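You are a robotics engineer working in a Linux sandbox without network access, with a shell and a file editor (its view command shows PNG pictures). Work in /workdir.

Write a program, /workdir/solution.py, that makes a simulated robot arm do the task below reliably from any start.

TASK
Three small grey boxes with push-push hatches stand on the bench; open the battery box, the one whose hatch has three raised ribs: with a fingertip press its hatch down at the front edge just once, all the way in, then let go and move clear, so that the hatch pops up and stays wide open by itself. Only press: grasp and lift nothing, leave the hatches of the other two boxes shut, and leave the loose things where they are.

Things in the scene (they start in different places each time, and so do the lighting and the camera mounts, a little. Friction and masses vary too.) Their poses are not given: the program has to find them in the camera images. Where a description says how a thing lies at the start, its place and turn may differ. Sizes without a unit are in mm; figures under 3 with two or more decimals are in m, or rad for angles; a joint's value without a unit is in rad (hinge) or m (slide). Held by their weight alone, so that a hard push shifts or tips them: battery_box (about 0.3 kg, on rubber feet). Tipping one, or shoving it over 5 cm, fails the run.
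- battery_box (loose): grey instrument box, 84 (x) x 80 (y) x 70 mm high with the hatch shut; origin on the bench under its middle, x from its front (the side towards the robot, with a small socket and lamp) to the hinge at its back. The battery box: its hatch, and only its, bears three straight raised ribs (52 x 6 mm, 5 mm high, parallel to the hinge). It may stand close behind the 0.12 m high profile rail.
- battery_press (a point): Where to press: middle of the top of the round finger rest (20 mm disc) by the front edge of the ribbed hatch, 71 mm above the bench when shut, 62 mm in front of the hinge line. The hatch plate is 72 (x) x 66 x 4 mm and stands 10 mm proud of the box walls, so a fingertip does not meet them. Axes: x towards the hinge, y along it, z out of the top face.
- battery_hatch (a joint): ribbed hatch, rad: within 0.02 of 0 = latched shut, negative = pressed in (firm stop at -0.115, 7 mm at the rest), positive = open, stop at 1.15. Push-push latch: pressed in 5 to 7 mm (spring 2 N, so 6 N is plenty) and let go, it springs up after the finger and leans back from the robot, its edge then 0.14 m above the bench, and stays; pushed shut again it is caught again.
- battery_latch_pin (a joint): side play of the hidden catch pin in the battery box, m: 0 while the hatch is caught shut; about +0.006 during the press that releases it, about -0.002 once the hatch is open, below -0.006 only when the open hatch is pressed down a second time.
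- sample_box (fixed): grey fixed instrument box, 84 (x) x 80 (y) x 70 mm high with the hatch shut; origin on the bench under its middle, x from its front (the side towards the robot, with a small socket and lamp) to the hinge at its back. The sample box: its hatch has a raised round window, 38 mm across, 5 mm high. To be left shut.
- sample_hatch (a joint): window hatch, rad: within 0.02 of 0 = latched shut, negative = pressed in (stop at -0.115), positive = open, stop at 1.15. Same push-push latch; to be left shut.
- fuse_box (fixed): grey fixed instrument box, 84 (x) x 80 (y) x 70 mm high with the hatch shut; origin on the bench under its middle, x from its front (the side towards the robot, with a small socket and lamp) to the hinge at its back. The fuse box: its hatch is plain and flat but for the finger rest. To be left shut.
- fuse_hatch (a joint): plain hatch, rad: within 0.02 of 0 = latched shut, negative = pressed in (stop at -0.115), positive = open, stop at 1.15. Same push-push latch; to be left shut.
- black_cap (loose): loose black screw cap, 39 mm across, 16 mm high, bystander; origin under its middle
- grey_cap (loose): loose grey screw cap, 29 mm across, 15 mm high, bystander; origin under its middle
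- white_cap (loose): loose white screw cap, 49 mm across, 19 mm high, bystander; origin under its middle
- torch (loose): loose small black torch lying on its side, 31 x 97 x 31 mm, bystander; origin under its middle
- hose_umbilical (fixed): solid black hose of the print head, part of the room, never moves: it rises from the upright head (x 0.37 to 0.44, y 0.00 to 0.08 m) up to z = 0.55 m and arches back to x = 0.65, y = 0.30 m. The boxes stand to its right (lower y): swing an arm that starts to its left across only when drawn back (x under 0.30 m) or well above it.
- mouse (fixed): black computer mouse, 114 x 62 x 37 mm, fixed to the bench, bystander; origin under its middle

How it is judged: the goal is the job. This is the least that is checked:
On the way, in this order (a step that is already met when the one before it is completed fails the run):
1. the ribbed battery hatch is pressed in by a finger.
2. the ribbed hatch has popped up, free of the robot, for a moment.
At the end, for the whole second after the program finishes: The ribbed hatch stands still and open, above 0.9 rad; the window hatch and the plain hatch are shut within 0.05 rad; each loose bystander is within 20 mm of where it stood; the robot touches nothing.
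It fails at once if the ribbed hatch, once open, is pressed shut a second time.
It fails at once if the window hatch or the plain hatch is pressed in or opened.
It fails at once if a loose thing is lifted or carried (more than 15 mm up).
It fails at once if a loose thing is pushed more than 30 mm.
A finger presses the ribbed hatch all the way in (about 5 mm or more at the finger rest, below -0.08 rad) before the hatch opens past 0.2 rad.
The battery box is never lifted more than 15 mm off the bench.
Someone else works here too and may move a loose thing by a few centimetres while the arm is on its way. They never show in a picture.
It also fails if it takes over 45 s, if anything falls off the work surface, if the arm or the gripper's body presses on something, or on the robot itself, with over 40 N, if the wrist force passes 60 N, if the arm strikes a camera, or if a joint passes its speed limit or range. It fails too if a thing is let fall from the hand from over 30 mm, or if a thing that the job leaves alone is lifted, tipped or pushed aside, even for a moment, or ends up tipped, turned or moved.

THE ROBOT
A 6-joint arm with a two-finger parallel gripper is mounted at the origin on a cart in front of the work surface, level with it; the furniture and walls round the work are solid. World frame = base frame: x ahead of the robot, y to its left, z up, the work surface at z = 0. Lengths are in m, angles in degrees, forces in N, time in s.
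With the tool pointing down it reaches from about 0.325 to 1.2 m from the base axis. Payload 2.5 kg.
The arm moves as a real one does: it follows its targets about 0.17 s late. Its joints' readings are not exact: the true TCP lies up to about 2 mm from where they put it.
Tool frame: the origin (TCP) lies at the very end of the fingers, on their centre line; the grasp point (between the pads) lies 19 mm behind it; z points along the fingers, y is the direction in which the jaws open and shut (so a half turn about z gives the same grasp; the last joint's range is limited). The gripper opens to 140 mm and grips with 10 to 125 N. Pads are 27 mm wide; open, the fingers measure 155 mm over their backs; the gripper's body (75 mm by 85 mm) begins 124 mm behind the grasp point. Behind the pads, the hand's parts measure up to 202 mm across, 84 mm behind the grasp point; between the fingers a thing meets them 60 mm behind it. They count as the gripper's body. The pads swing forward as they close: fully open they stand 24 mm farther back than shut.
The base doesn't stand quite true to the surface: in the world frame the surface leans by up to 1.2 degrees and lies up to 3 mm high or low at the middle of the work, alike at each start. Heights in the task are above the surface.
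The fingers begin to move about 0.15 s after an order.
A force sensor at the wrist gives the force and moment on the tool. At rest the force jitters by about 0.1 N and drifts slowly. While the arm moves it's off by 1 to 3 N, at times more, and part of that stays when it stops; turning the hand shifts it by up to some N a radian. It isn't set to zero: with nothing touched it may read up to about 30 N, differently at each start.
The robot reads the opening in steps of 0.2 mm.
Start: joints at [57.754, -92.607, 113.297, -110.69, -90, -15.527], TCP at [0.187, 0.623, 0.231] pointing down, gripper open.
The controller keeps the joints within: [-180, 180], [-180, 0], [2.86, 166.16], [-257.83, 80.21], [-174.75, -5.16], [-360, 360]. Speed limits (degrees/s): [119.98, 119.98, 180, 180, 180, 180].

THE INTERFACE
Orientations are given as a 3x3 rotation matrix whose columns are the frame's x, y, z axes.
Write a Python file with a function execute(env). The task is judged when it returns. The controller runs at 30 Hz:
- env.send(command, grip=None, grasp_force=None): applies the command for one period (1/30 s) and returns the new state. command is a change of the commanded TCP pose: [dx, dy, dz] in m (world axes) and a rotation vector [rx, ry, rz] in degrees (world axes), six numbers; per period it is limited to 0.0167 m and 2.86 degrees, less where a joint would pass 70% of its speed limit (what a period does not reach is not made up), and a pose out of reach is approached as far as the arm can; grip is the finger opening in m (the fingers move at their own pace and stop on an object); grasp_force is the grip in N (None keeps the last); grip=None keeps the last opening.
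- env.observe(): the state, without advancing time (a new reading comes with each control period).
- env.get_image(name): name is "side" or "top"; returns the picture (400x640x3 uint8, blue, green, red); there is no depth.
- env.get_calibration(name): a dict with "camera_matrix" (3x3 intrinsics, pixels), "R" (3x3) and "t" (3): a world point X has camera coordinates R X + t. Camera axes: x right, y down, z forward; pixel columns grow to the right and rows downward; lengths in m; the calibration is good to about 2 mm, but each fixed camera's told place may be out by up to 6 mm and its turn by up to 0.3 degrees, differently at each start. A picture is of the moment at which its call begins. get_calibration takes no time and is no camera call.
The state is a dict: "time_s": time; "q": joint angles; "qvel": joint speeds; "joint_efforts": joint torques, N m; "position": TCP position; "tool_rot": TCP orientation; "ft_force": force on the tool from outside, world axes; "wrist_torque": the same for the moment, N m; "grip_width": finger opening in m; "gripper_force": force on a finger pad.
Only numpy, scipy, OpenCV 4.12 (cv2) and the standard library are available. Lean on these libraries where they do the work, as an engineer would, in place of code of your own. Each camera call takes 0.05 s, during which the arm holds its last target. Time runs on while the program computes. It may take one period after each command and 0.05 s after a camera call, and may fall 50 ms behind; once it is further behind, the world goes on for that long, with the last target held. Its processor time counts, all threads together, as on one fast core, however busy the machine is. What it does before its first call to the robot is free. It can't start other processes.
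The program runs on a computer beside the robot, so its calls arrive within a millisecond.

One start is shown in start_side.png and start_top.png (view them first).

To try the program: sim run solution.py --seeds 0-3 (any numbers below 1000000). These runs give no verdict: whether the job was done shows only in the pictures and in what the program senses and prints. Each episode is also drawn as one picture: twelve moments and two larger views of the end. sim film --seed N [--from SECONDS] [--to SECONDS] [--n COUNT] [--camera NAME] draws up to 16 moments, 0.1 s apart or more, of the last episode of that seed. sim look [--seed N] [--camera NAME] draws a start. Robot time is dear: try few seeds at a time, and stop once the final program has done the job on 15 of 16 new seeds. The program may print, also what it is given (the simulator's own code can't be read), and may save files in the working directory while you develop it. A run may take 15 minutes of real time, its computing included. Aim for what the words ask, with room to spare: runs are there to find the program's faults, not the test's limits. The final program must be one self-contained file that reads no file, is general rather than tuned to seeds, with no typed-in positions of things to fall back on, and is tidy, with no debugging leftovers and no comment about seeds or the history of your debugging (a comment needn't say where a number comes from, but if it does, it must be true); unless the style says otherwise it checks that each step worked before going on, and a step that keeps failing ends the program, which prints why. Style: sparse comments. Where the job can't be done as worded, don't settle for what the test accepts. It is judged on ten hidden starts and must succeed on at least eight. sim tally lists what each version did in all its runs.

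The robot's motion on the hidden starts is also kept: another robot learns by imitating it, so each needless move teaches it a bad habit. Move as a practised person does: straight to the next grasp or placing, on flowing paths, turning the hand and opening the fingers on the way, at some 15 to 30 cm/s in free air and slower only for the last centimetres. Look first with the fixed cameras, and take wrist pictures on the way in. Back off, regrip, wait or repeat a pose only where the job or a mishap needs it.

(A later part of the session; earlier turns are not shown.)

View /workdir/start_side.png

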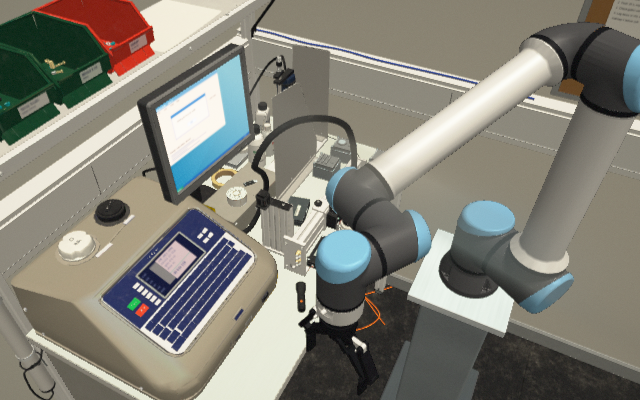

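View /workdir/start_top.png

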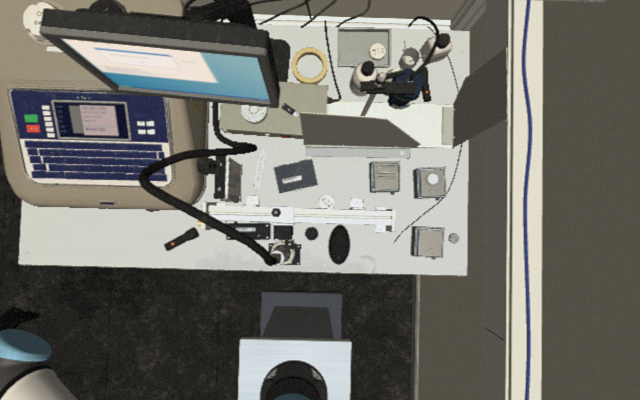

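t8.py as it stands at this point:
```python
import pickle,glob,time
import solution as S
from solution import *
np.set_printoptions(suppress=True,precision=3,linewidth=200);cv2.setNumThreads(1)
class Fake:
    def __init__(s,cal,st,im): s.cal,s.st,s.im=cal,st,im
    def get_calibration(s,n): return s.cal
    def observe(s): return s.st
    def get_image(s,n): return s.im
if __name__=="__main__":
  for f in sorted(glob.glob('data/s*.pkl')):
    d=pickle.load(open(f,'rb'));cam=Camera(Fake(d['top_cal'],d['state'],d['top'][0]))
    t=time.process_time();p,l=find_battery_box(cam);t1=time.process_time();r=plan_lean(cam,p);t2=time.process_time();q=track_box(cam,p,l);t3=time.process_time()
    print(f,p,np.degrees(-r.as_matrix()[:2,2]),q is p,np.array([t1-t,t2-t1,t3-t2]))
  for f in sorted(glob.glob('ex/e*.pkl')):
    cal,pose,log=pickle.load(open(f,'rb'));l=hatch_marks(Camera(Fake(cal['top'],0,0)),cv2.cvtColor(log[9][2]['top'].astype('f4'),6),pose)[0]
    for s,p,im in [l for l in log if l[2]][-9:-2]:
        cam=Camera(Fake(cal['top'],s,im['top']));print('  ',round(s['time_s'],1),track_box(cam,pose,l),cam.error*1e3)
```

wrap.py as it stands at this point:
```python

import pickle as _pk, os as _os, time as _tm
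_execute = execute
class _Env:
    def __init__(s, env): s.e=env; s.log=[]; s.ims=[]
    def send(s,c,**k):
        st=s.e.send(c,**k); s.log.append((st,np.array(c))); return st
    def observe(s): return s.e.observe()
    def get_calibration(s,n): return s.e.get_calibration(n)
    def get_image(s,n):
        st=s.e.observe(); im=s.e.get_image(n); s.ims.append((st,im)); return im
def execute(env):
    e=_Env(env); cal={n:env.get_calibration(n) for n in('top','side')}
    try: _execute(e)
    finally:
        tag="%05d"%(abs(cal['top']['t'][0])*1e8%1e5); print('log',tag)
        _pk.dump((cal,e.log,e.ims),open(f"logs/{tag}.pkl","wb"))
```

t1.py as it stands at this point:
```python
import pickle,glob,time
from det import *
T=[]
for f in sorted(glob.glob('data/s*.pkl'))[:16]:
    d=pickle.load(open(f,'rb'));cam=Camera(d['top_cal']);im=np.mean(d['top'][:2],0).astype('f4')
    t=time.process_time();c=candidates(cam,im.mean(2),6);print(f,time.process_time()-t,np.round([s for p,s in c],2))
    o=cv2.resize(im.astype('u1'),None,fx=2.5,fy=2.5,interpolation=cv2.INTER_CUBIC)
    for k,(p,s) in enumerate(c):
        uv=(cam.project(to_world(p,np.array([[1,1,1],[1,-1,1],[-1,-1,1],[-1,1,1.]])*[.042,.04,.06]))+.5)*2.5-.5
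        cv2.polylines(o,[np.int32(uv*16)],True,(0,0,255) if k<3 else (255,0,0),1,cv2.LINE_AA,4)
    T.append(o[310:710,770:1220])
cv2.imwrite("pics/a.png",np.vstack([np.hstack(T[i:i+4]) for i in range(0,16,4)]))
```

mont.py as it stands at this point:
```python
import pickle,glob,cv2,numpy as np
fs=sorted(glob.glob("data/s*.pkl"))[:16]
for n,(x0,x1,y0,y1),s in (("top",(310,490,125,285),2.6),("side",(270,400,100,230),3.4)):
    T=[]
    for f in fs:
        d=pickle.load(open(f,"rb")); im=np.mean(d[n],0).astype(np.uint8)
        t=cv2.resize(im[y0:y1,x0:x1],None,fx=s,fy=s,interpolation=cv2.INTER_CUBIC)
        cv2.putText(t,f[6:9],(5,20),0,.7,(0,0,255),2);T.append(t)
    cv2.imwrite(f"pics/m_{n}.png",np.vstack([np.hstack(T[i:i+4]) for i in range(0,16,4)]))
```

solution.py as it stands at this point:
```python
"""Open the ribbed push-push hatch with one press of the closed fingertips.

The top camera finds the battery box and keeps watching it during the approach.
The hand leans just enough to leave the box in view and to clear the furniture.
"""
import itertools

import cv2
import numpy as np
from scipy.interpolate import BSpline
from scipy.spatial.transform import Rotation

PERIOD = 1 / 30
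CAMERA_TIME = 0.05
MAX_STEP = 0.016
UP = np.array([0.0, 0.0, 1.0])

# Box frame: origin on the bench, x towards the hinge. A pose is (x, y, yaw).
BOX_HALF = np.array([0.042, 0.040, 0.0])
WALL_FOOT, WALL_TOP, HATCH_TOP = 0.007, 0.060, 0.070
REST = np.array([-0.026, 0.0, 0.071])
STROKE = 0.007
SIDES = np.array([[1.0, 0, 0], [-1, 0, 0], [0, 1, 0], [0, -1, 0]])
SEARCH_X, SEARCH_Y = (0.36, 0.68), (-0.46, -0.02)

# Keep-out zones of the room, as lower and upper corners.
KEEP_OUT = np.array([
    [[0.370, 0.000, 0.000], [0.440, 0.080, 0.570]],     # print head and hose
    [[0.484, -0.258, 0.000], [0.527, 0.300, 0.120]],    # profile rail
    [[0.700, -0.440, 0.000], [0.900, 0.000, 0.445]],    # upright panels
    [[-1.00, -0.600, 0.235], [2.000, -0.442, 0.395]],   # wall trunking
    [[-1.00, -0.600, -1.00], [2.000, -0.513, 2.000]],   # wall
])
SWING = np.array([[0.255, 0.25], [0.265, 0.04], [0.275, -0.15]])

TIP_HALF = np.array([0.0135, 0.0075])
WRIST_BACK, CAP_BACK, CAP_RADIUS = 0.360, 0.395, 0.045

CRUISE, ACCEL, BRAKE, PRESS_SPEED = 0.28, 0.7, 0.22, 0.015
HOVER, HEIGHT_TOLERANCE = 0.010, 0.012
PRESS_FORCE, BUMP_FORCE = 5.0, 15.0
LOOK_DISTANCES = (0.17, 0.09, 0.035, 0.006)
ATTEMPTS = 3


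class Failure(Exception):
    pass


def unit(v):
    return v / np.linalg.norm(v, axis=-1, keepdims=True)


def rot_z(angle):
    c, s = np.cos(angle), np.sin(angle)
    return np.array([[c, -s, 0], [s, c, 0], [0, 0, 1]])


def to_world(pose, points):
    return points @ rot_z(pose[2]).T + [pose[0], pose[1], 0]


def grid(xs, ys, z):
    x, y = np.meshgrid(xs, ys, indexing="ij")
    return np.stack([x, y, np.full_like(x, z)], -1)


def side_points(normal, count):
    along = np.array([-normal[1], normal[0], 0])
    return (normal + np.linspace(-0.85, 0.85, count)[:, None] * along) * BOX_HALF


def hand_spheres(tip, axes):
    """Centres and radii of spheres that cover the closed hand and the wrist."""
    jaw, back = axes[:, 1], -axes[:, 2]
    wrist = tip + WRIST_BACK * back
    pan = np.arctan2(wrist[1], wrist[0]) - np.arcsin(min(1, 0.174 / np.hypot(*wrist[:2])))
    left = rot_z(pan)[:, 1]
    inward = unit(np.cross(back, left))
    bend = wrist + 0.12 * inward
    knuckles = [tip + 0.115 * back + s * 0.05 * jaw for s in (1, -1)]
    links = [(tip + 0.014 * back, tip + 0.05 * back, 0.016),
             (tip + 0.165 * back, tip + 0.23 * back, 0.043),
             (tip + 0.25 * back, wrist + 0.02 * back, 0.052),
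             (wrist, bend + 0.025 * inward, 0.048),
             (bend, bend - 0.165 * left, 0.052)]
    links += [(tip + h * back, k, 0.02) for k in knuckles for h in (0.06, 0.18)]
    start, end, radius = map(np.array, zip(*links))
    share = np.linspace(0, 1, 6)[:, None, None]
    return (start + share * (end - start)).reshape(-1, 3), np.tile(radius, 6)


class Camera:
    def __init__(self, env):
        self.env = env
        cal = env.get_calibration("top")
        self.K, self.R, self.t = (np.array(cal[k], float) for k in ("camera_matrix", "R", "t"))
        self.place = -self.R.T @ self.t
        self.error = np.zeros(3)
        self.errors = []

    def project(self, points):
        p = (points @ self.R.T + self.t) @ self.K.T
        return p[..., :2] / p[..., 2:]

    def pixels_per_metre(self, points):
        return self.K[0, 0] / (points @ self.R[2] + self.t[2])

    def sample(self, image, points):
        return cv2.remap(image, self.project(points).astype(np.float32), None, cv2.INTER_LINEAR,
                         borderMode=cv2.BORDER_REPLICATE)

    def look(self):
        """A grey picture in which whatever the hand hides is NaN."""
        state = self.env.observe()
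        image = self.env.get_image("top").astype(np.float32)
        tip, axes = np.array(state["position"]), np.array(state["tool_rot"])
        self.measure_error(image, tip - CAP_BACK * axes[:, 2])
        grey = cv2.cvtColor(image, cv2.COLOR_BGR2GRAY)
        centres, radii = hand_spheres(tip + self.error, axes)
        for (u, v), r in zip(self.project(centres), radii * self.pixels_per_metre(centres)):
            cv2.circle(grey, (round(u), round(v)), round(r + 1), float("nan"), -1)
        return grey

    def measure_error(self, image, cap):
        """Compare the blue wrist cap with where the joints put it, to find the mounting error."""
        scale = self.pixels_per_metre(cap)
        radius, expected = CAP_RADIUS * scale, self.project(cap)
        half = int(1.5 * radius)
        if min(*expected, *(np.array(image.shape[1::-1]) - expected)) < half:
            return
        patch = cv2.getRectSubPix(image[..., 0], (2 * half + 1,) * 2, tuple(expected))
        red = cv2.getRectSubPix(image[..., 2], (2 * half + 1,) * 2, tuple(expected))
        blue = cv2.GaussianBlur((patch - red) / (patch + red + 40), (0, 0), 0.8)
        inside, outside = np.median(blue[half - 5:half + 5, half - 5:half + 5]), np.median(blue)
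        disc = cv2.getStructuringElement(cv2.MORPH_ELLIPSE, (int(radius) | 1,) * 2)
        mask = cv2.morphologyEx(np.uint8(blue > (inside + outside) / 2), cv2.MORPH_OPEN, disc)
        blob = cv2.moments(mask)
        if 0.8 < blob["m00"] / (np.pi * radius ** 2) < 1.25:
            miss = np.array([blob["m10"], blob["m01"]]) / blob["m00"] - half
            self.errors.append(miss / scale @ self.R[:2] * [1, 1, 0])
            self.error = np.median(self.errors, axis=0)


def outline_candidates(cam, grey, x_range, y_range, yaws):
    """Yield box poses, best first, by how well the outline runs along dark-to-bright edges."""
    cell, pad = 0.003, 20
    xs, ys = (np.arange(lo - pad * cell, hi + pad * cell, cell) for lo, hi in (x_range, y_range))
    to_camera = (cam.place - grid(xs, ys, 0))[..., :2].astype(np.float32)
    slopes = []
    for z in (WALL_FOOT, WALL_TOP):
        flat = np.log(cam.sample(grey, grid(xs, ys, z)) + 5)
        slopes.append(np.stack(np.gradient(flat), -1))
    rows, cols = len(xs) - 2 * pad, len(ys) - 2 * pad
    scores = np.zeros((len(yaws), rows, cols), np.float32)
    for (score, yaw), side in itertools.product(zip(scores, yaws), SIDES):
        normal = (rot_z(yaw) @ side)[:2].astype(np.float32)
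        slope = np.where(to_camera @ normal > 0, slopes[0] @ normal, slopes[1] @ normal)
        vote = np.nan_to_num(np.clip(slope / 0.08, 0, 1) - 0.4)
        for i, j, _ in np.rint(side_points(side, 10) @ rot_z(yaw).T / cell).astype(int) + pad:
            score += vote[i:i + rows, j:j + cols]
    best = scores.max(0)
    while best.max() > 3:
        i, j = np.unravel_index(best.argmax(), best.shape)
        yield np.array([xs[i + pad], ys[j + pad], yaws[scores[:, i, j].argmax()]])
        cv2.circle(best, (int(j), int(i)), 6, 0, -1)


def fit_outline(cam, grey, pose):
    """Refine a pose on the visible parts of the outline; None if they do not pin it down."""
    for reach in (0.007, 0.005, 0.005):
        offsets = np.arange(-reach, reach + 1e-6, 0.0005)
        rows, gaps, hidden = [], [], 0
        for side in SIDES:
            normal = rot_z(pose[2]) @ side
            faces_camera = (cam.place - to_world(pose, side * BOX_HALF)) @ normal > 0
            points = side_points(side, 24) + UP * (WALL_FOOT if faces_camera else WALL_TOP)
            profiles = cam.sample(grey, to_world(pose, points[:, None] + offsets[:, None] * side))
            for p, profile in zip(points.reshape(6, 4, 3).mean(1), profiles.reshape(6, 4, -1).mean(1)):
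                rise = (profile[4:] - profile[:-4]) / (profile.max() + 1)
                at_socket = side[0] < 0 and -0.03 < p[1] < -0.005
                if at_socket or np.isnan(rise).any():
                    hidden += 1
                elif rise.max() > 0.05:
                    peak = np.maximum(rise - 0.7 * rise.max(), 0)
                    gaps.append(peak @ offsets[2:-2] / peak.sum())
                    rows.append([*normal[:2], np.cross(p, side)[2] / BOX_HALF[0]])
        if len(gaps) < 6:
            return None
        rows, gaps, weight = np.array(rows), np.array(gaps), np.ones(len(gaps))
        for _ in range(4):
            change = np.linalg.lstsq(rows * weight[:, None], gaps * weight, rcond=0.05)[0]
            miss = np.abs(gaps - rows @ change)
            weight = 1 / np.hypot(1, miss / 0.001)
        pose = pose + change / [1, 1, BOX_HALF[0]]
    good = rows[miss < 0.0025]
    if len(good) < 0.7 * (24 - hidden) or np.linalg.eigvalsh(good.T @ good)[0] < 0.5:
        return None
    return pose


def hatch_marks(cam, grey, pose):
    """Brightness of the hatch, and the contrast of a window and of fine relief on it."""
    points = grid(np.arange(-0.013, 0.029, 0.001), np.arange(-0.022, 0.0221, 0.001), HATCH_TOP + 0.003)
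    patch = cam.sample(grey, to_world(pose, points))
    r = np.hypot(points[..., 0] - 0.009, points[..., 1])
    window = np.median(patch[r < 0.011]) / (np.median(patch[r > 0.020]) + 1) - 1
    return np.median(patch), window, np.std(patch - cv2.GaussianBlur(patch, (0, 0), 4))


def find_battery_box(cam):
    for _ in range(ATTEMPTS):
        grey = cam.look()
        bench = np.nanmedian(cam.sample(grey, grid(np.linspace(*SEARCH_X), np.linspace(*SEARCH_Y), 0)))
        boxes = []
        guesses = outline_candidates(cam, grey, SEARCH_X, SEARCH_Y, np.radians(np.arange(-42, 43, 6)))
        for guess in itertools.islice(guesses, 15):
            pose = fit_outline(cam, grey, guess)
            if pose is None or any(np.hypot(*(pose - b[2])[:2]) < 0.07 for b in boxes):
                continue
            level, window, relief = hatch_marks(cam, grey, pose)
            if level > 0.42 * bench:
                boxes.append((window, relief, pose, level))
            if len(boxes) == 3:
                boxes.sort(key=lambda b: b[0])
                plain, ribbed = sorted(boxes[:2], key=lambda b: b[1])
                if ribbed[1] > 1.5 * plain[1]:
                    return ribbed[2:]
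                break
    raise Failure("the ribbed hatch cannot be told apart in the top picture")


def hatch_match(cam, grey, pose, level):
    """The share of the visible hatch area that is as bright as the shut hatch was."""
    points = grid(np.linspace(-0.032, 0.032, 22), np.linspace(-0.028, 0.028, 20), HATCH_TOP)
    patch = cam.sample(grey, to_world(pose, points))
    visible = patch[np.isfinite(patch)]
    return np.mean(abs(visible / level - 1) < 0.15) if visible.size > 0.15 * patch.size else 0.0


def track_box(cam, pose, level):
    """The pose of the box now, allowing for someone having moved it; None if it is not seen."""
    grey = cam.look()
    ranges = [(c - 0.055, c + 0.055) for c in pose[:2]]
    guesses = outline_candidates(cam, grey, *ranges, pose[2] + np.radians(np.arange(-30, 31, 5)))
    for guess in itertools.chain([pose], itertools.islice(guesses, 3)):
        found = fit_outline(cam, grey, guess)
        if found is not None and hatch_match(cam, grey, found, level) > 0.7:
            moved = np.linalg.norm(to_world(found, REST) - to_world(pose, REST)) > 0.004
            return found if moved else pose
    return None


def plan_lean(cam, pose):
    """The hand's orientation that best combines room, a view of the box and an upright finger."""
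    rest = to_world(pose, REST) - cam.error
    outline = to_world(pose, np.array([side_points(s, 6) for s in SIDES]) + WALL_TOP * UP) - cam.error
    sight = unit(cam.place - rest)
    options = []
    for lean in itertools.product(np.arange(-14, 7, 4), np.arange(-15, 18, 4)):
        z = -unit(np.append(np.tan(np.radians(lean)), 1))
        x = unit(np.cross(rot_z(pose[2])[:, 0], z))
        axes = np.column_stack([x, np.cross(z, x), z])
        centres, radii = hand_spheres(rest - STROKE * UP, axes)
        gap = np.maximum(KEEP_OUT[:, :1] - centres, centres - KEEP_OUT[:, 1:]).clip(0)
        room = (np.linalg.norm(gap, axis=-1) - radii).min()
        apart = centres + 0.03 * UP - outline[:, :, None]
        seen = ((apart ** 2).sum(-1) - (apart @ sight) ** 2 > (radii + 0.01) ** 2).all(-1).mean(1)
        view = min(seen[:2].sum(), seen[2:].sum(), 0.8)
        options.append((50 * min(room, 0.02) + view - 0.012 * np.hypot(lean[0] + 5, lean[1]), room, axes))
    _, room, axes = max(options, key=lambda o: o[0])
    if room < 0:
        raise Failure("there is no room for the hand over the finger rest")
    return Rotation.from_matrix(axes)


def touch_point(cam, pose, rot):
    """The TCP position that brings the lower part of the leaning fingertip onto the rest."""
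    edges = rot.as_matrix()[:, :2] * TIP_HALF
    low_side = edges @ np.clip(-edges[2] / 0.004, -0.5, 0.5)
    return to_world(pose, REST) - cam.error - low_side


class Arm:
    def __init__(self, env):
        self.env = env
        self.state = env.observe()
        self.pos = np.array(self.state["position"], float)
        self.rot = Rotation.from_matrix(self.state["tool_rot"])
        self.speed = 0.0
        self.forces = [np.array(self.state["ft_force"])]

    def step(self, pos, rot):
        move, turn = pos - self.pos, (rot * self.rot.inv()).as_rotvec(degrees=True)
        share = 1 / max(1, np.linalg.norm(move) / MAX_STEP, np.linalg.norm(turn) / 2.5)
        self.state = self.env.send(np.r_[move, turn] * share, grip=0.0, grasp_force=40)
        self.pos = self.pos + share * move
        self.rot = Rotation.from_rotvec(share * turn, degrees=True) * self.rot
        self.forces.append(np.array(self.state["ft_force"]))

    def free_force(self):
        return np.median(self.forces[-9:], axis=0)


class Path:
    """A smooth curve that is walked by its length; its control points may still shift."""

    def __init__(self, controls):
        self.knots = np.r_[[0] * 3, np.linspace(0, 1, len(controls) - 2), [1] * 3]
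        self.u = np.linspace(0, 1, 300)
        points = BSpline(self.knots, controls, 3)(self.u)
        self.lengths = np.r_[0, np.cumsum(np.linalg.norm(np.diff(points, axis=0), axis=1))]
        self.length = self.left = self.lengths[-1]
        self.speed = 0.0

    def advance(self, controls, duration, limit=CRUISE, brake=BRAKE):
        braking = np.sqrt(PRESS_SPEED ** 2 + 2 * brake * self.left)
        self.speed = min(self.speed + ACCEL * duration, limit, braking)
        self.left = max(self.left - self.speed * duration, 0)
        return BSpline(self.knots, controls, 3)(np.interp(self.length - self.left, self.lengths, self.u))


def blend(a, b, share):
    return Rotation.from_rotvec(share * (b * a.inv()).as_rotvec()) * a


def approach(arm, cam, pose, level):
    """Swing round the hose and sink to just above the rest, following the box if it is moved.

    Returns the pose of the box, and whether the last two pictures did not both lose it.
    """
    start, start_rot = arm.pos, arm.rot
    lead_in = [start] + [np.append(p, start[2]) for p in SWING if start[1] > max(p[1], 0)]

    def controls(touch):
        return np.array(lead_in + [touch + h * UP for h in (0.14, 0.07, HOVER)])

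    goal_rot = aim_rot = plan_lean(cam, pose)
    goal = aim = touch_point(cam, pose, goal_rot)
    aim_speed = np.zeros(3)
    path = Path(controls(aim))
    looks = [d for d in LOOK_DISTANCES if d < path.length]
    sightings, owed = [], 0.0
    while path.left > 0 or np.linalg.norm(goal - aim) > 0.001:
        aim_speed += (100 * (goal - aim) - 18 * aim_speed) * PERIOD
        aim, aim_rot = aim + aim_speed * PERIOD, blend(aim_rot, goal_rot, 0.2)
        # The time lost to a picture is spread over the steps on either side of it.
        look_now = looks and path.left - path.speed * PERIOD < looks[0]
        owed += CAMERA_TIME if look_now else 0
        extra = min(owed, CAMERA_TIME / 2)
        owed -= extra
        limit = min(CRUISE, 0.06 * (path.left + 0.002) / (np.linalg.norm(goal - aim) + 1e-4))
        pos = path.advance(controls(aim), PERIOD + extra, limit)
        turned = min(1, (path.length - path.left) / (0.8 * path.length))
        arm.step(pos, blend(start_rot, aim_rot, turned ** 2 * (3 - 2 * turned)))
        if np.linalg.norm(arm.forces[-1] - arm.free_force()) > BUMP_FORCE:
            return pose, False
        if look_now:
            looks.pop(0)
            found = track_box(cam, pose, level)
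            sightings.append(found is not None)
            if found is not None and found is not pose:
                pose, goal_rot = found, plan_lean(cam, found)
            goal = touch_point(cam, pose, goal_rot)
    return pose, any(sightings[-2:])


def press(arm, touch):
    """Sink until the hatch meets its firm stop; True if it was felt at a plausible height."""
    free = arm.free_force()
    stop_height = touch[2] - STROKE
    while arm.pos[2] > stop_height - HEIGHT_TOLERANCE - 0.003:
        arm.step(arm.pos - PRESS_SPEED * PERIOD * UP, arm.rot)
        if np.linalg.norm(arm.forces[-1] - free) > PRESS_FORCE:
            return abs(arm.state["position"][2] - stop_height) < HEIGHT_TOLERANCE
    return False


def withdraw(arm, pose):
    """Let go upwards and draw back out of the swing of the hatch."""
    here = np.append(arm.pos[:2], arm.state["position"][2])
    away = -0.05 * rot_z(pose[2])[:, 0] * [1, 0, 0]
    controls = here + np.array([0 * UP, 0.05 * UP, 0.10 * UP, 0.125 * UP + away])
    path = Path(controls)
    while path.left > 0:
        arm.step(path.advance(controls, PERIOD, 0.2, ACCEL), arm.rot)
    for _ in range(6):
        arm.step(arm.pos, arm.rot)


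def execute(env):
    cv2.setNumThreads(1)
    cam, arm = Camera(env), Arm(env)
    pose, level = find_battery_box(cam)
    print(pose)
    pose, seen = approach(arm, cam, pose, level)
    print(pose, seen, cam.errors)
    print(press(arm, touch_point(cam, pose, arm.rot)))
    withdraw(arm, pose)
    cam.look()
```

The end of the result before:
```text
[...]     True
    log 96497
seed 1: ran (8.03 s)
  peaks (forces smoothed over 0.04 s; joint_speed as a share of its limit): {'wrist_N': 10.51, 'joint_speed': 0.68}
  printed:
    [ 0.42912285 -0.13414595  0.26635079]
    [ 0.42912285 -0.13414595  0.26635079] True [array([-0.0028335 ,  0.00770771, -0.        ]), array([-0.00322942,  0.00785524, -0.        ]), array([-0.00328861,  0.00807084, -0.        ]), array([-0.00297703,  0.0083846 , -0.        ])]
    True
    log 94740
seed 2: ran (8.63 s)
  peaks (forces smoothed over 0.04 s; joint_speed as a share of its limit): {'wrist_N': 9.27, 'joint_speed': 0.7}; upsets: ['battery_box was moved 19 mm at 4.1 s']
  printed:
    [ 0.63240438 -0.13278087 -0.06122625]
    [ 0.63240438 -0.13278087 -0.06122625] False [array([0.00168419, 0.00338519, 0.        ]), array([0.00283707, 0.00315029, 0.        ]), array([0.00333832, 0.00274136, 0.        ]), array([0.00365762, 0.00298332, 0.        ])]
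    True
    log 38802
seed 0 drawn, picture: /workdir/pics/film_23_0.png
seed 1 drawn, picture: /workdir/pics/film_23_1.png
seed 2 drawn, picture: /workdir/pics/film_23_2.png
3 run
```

```bash
cd /workdir; cat > show.py <<'E'
import pickle,sys
from t8 import *
rows=[]
for tag in sys.argv[1:]:
    cal,log,ims=pickle.load(open(f'logs/{tag}.pkl','rb'));F=Fake(cal['top'],*ims[0]);cam=Camera(F);p,l=find_battery_box(cam);r=[];p0=p
    u,v=cam.project(np.array([*p[:2],.06])).astype(int)
    for st,im in ims:
        F.st,F.im=st,im;q=track_box(cam,p,l);g=cam.look();p=p if q is None else q
        o=im.copy();o[np.isnan(g)]=o[np.isnan(g)]*.7+[0,50,0]
        o=cv2.resize(o[v-40:v+40,u-40:u+40],None,fx=3.5,fy=3.5,interpolation=cv2.INTER_CUBIC)
        uv=(cam.project(to_world(p,np.array([[1,1,1],[1,-1,1],[-1,-1,1],[-1,1,1.]])*[.036,.033,.07]))-[u-40,v-40]+.5)*3.5-.5
        cv2.polylines(o,[np.int32(uv*16)],True,(0,0,255) if q is not None else (255,0,0),1,cv2.LINE_AA,4)
        cv2.putText(o,f"{st['time_s']:.2f} d{np.linalg.norm(st['position']-to_world(p,REST)):.3f}",(2,15),0,.55,(0,0,255));r.append(o)
    r=r[:7]+[r[0]*0]*(7-len(r));rows.append(np.hstack(r))
    if len(sys.argv)<5:
        t=np.array([x[0]['time_s'] for x in log]);P=np.array([x[0]['position'] for x in log]);Fo=np.array([x[0]['ft_force'] for x in log]);k=P[:,2].argmin()
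        print(tag,'z',(P[k-40:k+22,2]*1e3).round(1),'\nF',(Fo[k-40:k+22,2]-np.median(Fo[k-45:k-30,2])).round(1),'\nv',(np.linalg.norm(np.diff(P,axis=0),axis=1)/np.diff(t)*100).round().astype(int))
cv2.imwrite('pics/a.png',np.vstack(rows))
E
python3 show.py 96497 94740 38802
```

View /workdir/pics/a.png

View /workdir/pics/film_23_2.png

```text
96497 z [ 92.6  90.4  88.5  86.8  85.5  84.4  83.5  82.7  82.1  81.4  80.9  80.3  79.8  79.3  78.7  78.2  77.7  77.2  76.7  76.2  75.7  75.2  74.7  74.2  73.8  73.3  72.8  72.3  71.8  71.3  70.8  70.3  69.8
  69.3  68.9  68.3  67.8  67.4  66.9  66.5  66.2  66.3  66.9  67.9  69.3  71.4  74.1  77.5  81.6  86.3  91.6  97.3 103.4 109.6 115.9 122.3 128.8 135.1 141.5 147.7 153.7 159.6] 
F [-0.7 -0.3  0.3  0.  -0.1  0.2 -0.   0.1 -0.   0.1 -0.1  0.1  0.4  0.5  0.2 -0.   0.6  0.3 -0.   0.5  0.4  0.6  0.8  1.9  1.9  1.9  2.4  2.   2.2  2.3  2.2  2.   2.5  2.4  2.3  2.4  2.3  2.9  5.4
  8.1  9.4  8.4  4.7  0.8  0.7  1.   0.7 -0.  -1.3 -0.9 -0.5 -0.8 -0.4 -0.1  0.1  0.   1.   1.3  0.5  0.1  0.3  1.7] 
v [ 0  1  1  3  4  6  8 10 12 14 17 19 21 23 25 26 26 27 27 28 28 28 28 28 28 28 28 28 28 28 28 28 28 28 28 28 28 28 28 28 28 28 28 28 28 28 28 28 28 28 28 28 28 28 28 28 28 28 28 28 28 28 28 28 28 28
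 28 28 28 28 28 28 28 28 28 28 28 28 28 28 28 28 28 28 28 28 28 28 28 28 28 28 28 28 28 28 28 28 28 28 28 28 28 28 28 28 28 28 28 28 29 26 26 27 27 26 26 25 24 23 20 19 19 19 18 18 16 16 13 13 12 12
 11 10 10  8  7  6  5  4  3  3  2  2  2  2  2  2  1  2  2  2  2  1  2  1  2  1  1  1  2  1  1  2  1  1  2  1  2  1  2  2  1  2  1  1  0  2  3  4  6  8 10 12 14 16 17 18 19 19 19 20 19 20 20 20 20 20
 19 18 16 15 12 10  7  5  4  3]
94740 z [ 85.7  84.4  83.3  82.4  81.6  81.   80.4  79.8  79.3  78.7  78.2  77.7  77.2  76.7  76.2  75.7  75.2  74.7  74.2  73.6  73.2  72.7  72.2  71.7  71.2  70.7  70.2  69.7  69.2  68.7  68.2  67.8  67.2
  66.8  66.2  65.7  65.3  64.8  64.3  63.9  63.7  63.8  64.4  65.3  66.8  68.9  71.6  75.   79.1  83.8  89.1  94.8 100.8 107.  113.4 119.8 126.2 132.6 138.9 145.1 151.1 156.9] 
F [-0.6 -0.6  0.   0.1  0.1  0.1  0.1  0.1  0.2  0.3  0.1  0.1 -0.1 -0.   0.1 -0.  -0.   0.2  0.  -0.1 -0.   0.3  1.5  1.4  1.4  1.5  2.2  1.8  1.6  1.2  1.4  1.9  1.7  1.5  1.5  1.8  1.9  3.4  6.5
  9.4 11.   9.4  5.  -0.  -0.  -0.4 -0.7 -0.5 -1.3 -1.6 -1.3 -0.9 -0.3  0.7  0.2 -0.1 -0.2  0.4  1.3  1.1  0.3 -0.4] 
v [ 0  0  1  3  4  6  8 10 12 15 17 19 21 23 25 26 27 27 27 28 28 28 28 28 28 28 28 28 28 28 28 28 28 28 28 28 28 28 28 28 28 28 28 28 28 28 28 28 28 28 28 28 28 28 28 28 28 28 28 28 28 28 28 28 28 28
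 28 28 28 28 28 28 28 28 28 28 28 28 28 28 28 28 28 28 28 28 28 27 27 27 26 27 24 25 26 26 26 26 25 24 23 20 19 19 19 18 17 17 16 13 13 12 12 11 10  9  8  7  6  5  4  3  3  2  2  2  2  2  2  2  2  2
  2  2  1  1  2  1  2  1  2  1  1  1  2  2  1  1  2  2  1  2  1  2  2  1  1  1  1  1  1  2  3  4  6  8 10 12 14 16 17 18 19 19 19 20 20 20 20 20 20 20 19 18 17 15 13 10  8  6  4  3]
38802 z [ 85.2  84.   83.1  82.3  81.7  81.   80.5  79.9  79.4  78.9  78.4  77.8  77.3  76.9  76.4  75.8  75.4  74.8  74.4  73.9  73.4  72.9  72.4  71.9  71.4  70.9  70.4  69.9  69.4  68.9  68.4  67.9  67.4
  66.9  66.4  65.9  65.4  65.   64.6  64.1  63.8  64.   64.6  65.6  67.   69.1  71.8  75.2  79.3  84.   89.3  95.1 101.1 107.3 113.7 120.  126.5 132.8 139.1 145.2 151.3 157. ] 
F [ 0.4 -0.1 -0.  -0.4  0.   0.2 -0.   0.2  0.3  0.1  0.1  0.5  0.6  0.1  0.3  0.2  0.5  0.4  0.6  1.8  1.7  2.   1.9  2.   1.7  2.1  1.9  2.2  1.7  2.   2.   2.   1.8  1.9  1.9  2.3  3.1  5.1  7.2
  9.3 10.   9.1  5.9  1.5  0.5 -0.2  0.   0.6  0.2 -0.5 -0.7 -0.7 -0.7 -1.3 -1.  -1.   0.3 -0.2  1.2  1.2  2.   2.1] 
v [ 0  0  1  3  4  6  8 10 12 14 17 19 21 23 25 26 27 27 27 28 28 28 28 28 28 28 28 28 28 28 28 28 28 28 28 28 28 28 28 28 28 28 28 28 28 28 28 28 28 28 28 28 28 28 28 28 28 28 28 28 28 28 28 28 28 27
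 28 28 28 28 28 28 28 28 28 28 28 28 28 28 28 28 28 27 27 27 27 27 27 27 27 27 27 27 28 28 28 28 28 28 28 28 28 28 28 28 28 28 29 26 26 27 26 26 25 24 23 23 19 19 19 18 18 17 17 16 13 13 12 12 11 10
  9  8  7  6  5  4  3  3  3  2  2  2  2  2  1  2  2  1  1  2  2  1  2  1  1  1  2  1  2  2  1  2  1  1  2  1  2  1  1  2  1  1  1  1  1  1  1  2  3  4  6  8 10 12 14 16 17 18 19 19 19 20 20 20 20 20
 20 20 19 18 17 15 13 11  8  6  4  3]
```

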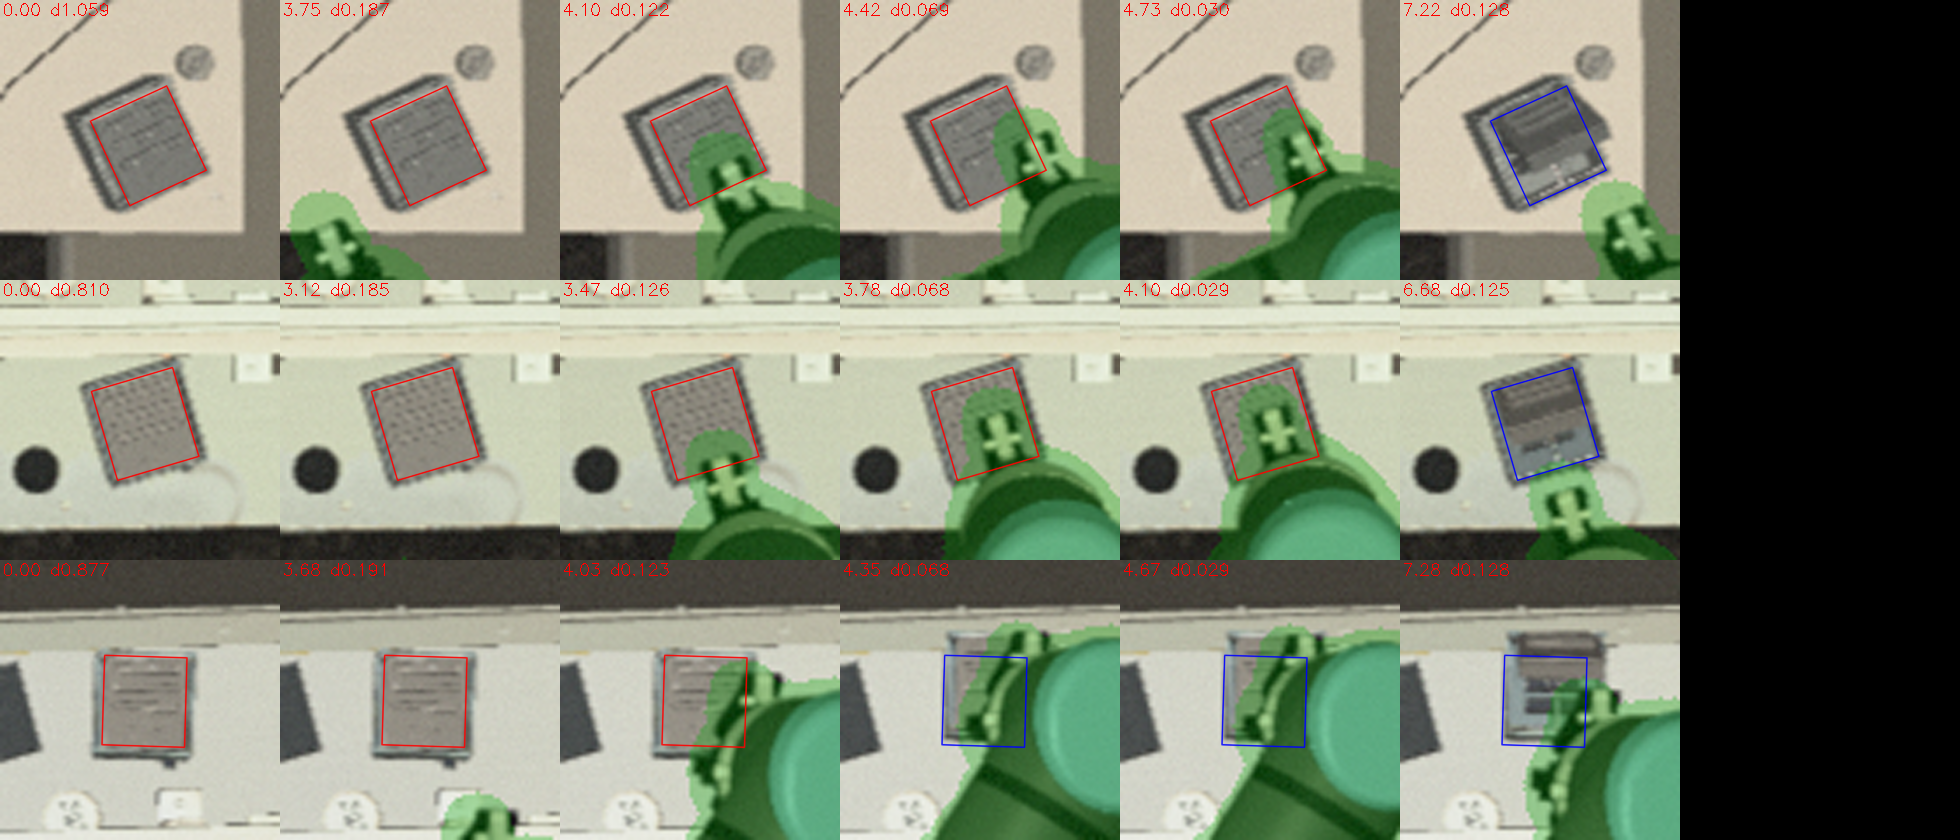

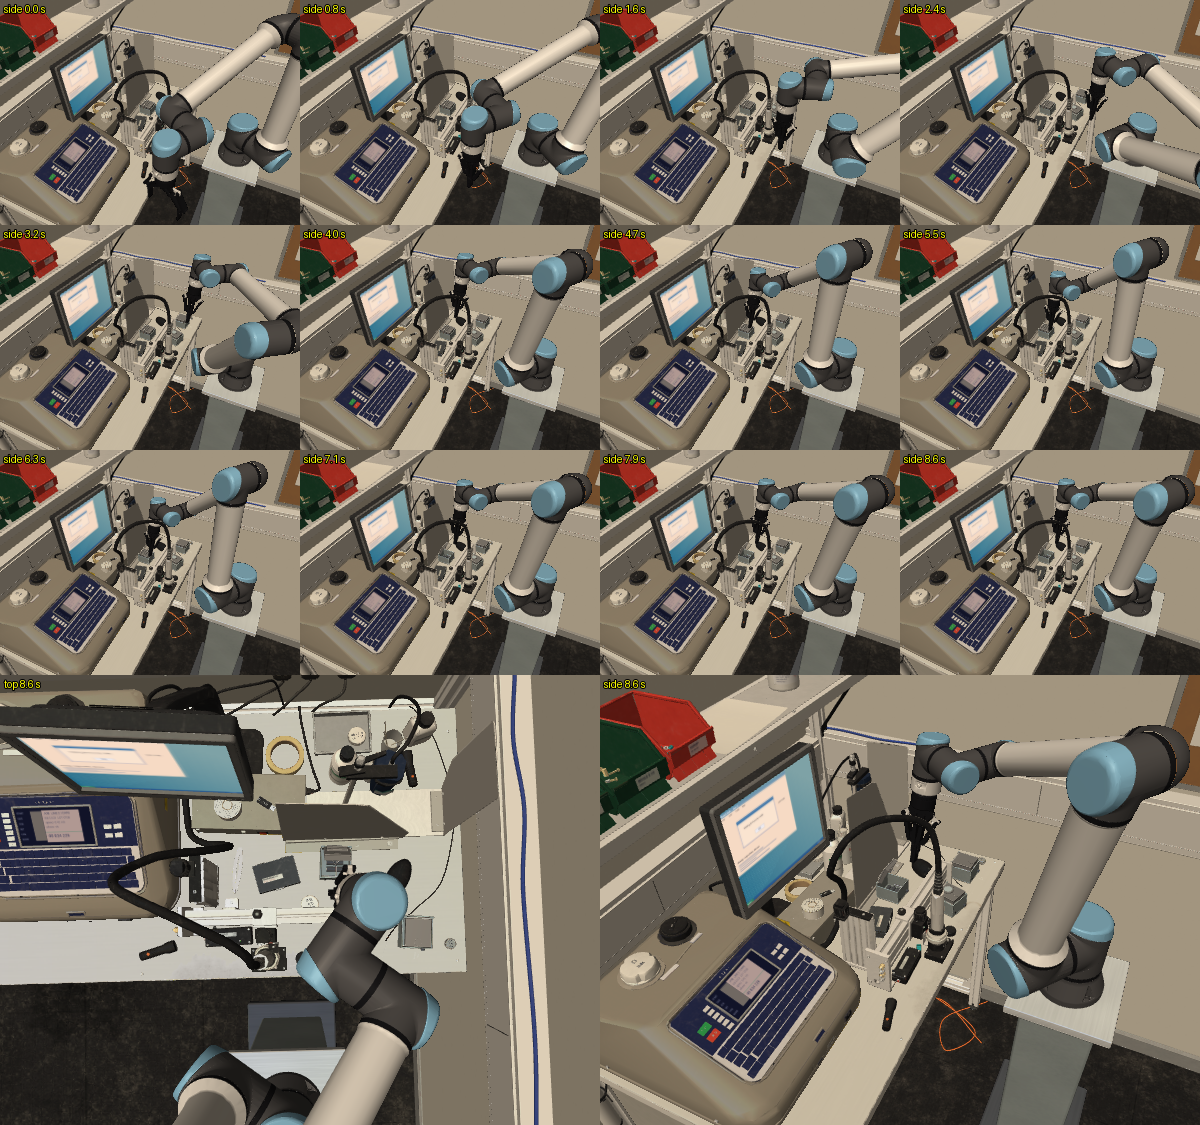

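```bash
cd /workdir; python3 - <<'E'
s=open('solution.py').read()
def rep(a,b):
    global s
    assert s.count(a)==1,a
    s=s.replace(a,b)
def block(a,b,new):
    global s
    i=s.index(a);j=s.index(b) if b else len(s)
    s=s[:i]+new+s[j:]
rep('''def hand_spheres(''','''def base_angle(tip, axes):
    wrist = tip - WRIST_BACK * axes[:, 2]
    return np.arctan2(wrist[1], wrist[0]) - np.arcsin(min(1, WRIST_OFFSET / np.hypot(*wrist[:2])))


def hand_spheres(''')
rep('''    pan = np.arctan2(wrist[1], wrist[0]) - np.arcsin(min(1, 0.174 / np.hypot(*wrist[:2])))
    left = rot_z(pan)[:, 1]''','''    left = rot_z(base_angle(tip, axes))[:, 1]''')
rep("WRIST_BACK, CAP_BACK, CAP_RADIUS = 0.360, 0.395, 0.045","WRIST_BACK, WRIST_OFFSET = 0.360, 0.174\nCAP_BACK, CAP_RADIUS = 0.395, 0.045")
rep("HOVER, HEIGHT","BASE_SPEED = np.radians(70)\nHOVER, HEIGHT")
block("def hatch_match","def touch_point",'''def hatch_points(pose):
    return to_world(pose, grid(np.linspace(-0.032, 0.032, 17), np.linspace(-0.028, 0.028, 15), HATCH_TOP))


def hatch_match(cam, grey, pose, level):
    """The share of the visible hatch area that looks like the shut hatch; NaN if it is hidden."""
    patch = cam.sample(grey, hatch_points(pose))
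    visible = patch[np.isfinite(patch)]
    return np.mean(abs(visible / level - 1) < 0.15) if visible.size > 0.08 * patch.size else np.nan


def track_box(cam, grey, pose, level):
    """The pose of the shut box, allowing for someone having moved it; None if it is not seen."""
    ranges = [(c - 0.055, c + 0.055) for c in pose[:2]]
    guesses = outline_candidates(cam, grey, *ranges, pose[2] + np.radians(np.arange(-30, 31, 5)))
    for guess in itertools.chain([pose], itertools.islice(guesses, 3)):
        found = fit_outline(cam, grey, guess)
        if found is not None and hatch_match(cam, grey, found, level) > 0.7:
            moved = np.linalg.norm(to_world(found, REST) - to_world(pose, REST)) > 0.004
            return found if moved else pose
    return None


def plan_lean(cam, pose):
    """The hand's orientation that best combines room, a view of the hatch and an upright finger."""
    rest = to_world(pose, REST) - cam.error
    hatch = hatch_points(pose)[::2, ::2].reshape(-1, 1, 3) - cam.error
    sight = unit(cam.place - rest)
    options = []
    for lean in itertools.product(np.arange(-16, 5, 4), np.arange(-20, 17, 4)):
        z = -unit(np.append(np.tan(np.radians(lean)), 1))
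        x = unit(np.cross(rot_z(pose[2])[:, 0], z))
        axes = np.column_stack([x, np.cross(z, x), z])
        centres, radii = hand_spheres(rest - STROKE * UP, axes)
        gap = np.maximum(KEEP_OUT[:, :1] - centres, centres - KEEP_OUT[:, 1:]).clip(0)
        room = (np.linalg.norm(gap, axis=-1) - radii).min()
        apart = centres + 0.04 * UP - hatch
        view = ((apart ** 2).sum(-1) - (apart @ sight) ** 2 > (radii + 0.005) ** 2).all(1).mean()
        merit = 50 * min(room, 0.02) + min(view, 0.65) - 0.01 * np.hypot(lean[0] + 5, lean[1])
        options.append((merit, room, axes))
    _, room, axes = max(options, key=lambda o: o[0])
    if room < 0:
        raise Failure("there is no room for the hand over the finger rest")
    return Rotation.from_matrix(axes)


''')
block("class Arm","class Path",'''class Arm:
    """Keeps the commanded pose, so that moves can be given as absolute targets."""

    def __init__(self, env):
        self.env = env
        self.state = env.observe()
        self.forces = [np.array(self.state["ft_force"])]
        self.speed_limit = CRUISE
        self.synchronise()

    def synchronise(self):
        self.pos = np.array(self.state["position"], float)
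        self.rot = Rotation.from_matrix(self.state["tool_rot"])

    def step(self, pos, rot):
        move, turn = pos - self.pos, (rot * self.rot.inv()).as_rotvec(degrees=True)
        share = 1 / max(1, np.linalg.norm(move) / MAX_STEP, np.linalg.norm(turn) / MAX_TURN)
        swing = abs(base_angle(pos, rot.as_matrix()) - base_angle(self.pos, self.rot.as_matrix()))
        self.speed_limit = np.clip(BASE_SPEED * np.linalg.norm(move) / (swing + 1e-9), 0.1, CRUISE)
        self.state = self.env.send(np.r_[move, turn] * share, grip=0.0, grasp_force=40)
        self.pos = self.pos + share * move
        self.rot = Rotation.from_rotvec(share * turn, degrees=True) * self.rot
        self.forces.append(np.array(self.state["ft_force"]))

    def free_force(self):
        return np.median(self.forces[-9:], axis=0)


''')
rep("MAX_STEP = 0.016","MAX_STEP, MAX_TURN = 0.016, 2.5")
rep("whether the last two pictures did not both lose it.","whether the fingertip has arrived over it.")
rep("sightings, owed = [], 0.0","seen, owed = False, 0.0")
rep("limit = min(CRUISE, 0.06","limit = min(arm.speed_limit, 0.06")
rep('''            found = track_box(cam, pose, level)
            sightings.append(found is not None)
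            if found is not None and found is not pose:''','''            found = track_box(cam, cam.look(), pose, level)
            seen = found is not None
            if seen and found is not pose:''')
rep("return pose, any(sightings[-2:])",'''return pose, seen and np.linalg.norm((arm.state["position"] - goal)[:2]) < 0.008''')
block("def withdraw",None,'''def withdraw(arm, distance):
    """Let go upwards and draw back, out of the swing of the hatch and the camera's view of it."""
    here = np.append(arm.pos[:2], arm.state["position"][2])
    controls = here + [[0, 0, 0], [0, 0, 0.05], [0, 0, 0.11], [-distance, 0, 0.125]]
    path = Path(controls)
    while path.left > 0:
        arm.step(path.advance(controls, PERIOD, 0.2, ACCEL), arm.rot)
    for _ in range(6):
        arm.step(arm.pos, arm.rot)


def open_hatch(arm, cam):
    pose, level = find_battery_box(cam)
    for _ in range(ATTEMPTS):
        pose, arrived = approach(arm, cam, pose, level)
        pressed = arrived and press(arm, touch_point(cam, pose, arm.rot))
        withdraw(arm, 0.05 if pressed else 0.11)
        grey = cam.look()
        shut = track_box(cam, grey, pose, level)
        if shut is None:
            if arrived and hatch_match(cam, grey, pose, level) < 0.7:
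                return
            raise Failure("the hatch cannot be made out, so another press would be unsafe")
        print("The hatch is still shut.")
        pose = shut
        arm.synchronise()
    raise Failure(f"the hatch stayed shut after {ATTEMPTS} attempts")


def execute(env):
    cv2.setNumThreads(1)
    try:
        open_hatch(Arm(env), Camera(env))
        print("The battery hatch is open.")
    except Failure as reason:
        print(f"Stopped: {reason}.")
''')
open('solution.py','w').write(s)
E
sed -i 's/track_box(cam,p,l);g=cam.look()/g=cam.look();q=track_box(cam,g,p,l);hm=hatch_match(cam,g,p if q is None else q,l)/; s/:.3f}",(2,15)/:.3f} m{hm:.2f}",(2,15)/' show.py
cat > syn.py <<'E'
from t8 import *
rng=np.random.default_rng(0);res={}
for f in sorted(glob.glob('data/s*.pkl')):
    d=pickle.load(open(f,'rb'));F=Fake(d['top_cal'],d['state'],d['top'][0]);cam=Camera(F)
    p,l=find_battery_box(cam);t=time.process_time();r=plan_lean(cam,p);t=time.process_time()-t;tip=touch_point(cam,p,r);im=d['top'][1]
    C=np.array([[1,1],[1,-1],[-1,-1],[-1,1]])*[.044,.042];C=np.r_[np.c_[C,[0]*4],np.c_[C,[.065]*4],[[-.05,-.018,.03]]]
    m=np.zeros(im.shape[:2],'u1');cv2.fillConvexPoly(m,cv2.convexHull(cam.project(to_world(p,C)).round().astype('i4')),1)
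    bg=im.copy();md=cv2.dilate(m,np.ones((3,3)));bg[md>0]=np.median(im[(cv2.dilate(m,np.ones((11,11)))-md)>0],0)
    out=[]
    for h in(.068,.03):
        ok=lost=0;bad=[]
        for k in range(25):
            a=rng.uniform(0,7);q=p+[*(rng.uniform(.015,.04)*np.array([np.cos(a),np.sin(a)])),rng.uniform(-.25,.25)]
            if k==0:q=p.copy()
            A=cv2.getAffineTransform(*[cam.project(to_world(x,C[4:7])).astype('f4') for x in(p,q)])
            w=cv2.warpAffine(m.astype('f4'),A,(640,400))[...,None];F.im=(bg*(1-w)+w*cv2.warpAffine(im,A,(640,400),flags=cv2.INTER_CUBIC)).astype('u1')
            F.st=dict(position=tip+h*UP,tool_rot=r.as_matrix());cam.measure_error=lambda *a:0
            g=track_box(cam,cam.look(),p,l)
            if g is None: lost+=1+100*(k==0)
            else:
                e=np.linalg.norm(to_world(g,REST)-to_world(q,REST))
                if e<.004: ok+=1
                else: bad.append(round(float(e*1e3)))
        out.append((ok,lost,bad))
    print(f[5:9],p,np.degrees(-r.as_matrix()[:2,2]).round(),round(t,3),out)
E
OMP_NUM_THREADS=1 python3 syn.py
```

```text
s000 [ 0.422 -0.392  0.43 ] [-16.   8.] 0.019 [(18, 1, [18, 4, 5, 16, 16, 5]), (17, 0, [17, 17, 5, 4, 5, 5, 13, 16])]
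s001 [ 0.429 -0.134  0.266] [-16.  -4.] 0.018 [(23, 0, [10, 11]), (25, 0, [])]
s002 [ 0.632 -0.133 -0.061] [ -8. -19.] 0.03 [(19, 5, [17]), (18, 5, [7, 19])]
s003 [ 0.617 -0.133 -0.288] [ -8. -12.] 0.028 [(18, 7, []), (17, 7, [17])]
s004 [ 0.595 -0.342 -0.251] [-16.  -4.] 0.019 [(23, 1, [14]), (20, 3, [15, 13])]
s005 [ 0.622 -0.168 -0.039] [ -4. -20.] 0.019 [(25, 0, []), (23, 2, [])]
s006 [ 0.604 -0.25   0.005] [ -0. -16.] 0.032 [(25, 0, []), (23, 1, [9])]
s007 [ 0.622 -0.305 -0.166] [-12.  -8.] 0.029 [(23, 0, [14, 14]), (18, 5, [4, 14])]
s008 [ 0.408 -0.197 -0.223] [-12.  -4.] 0.018 [(24, 1, []), (23, 2, [])]
s009 [ 0.444 -0.18   0.173] [-16.  -4.] 0.029 [(25, 0, []), (22, 2, [29])]
s010 [ 0.437 -0.171 -0.117] [-12.  -8.] 0.024 [(24, 0, [7]), (23, 2, [])]
s011 [ 0.594 -0.25  -0.02 ] [  4. -16.] 0.022 [(18, 1, [6, 6, 5, 4, 13, 5]), (18, 1, [13, 5, 5, 4, 14, 13])]
s012 [ 0.448 -0.144 -0.145] [-16.  -4.] 0.018 [(24, 1, []), (24, 1, [])]
s013 [ 0.612 -0.325 -0.19 ] [-16.  -8.] 0.018 [(24, 0, [15]), (24, 0, [14])]
s014 [ 0.439 -0.164  0.12 ] [-16.  -4.] 0.018 [(24, 0, [15]), (24, 1, [])]
s015 [ 0.618 -0.208 -0.365] [ -8. -16.] 0.018 [(23, 2, []), (24, 0, [10])]
```

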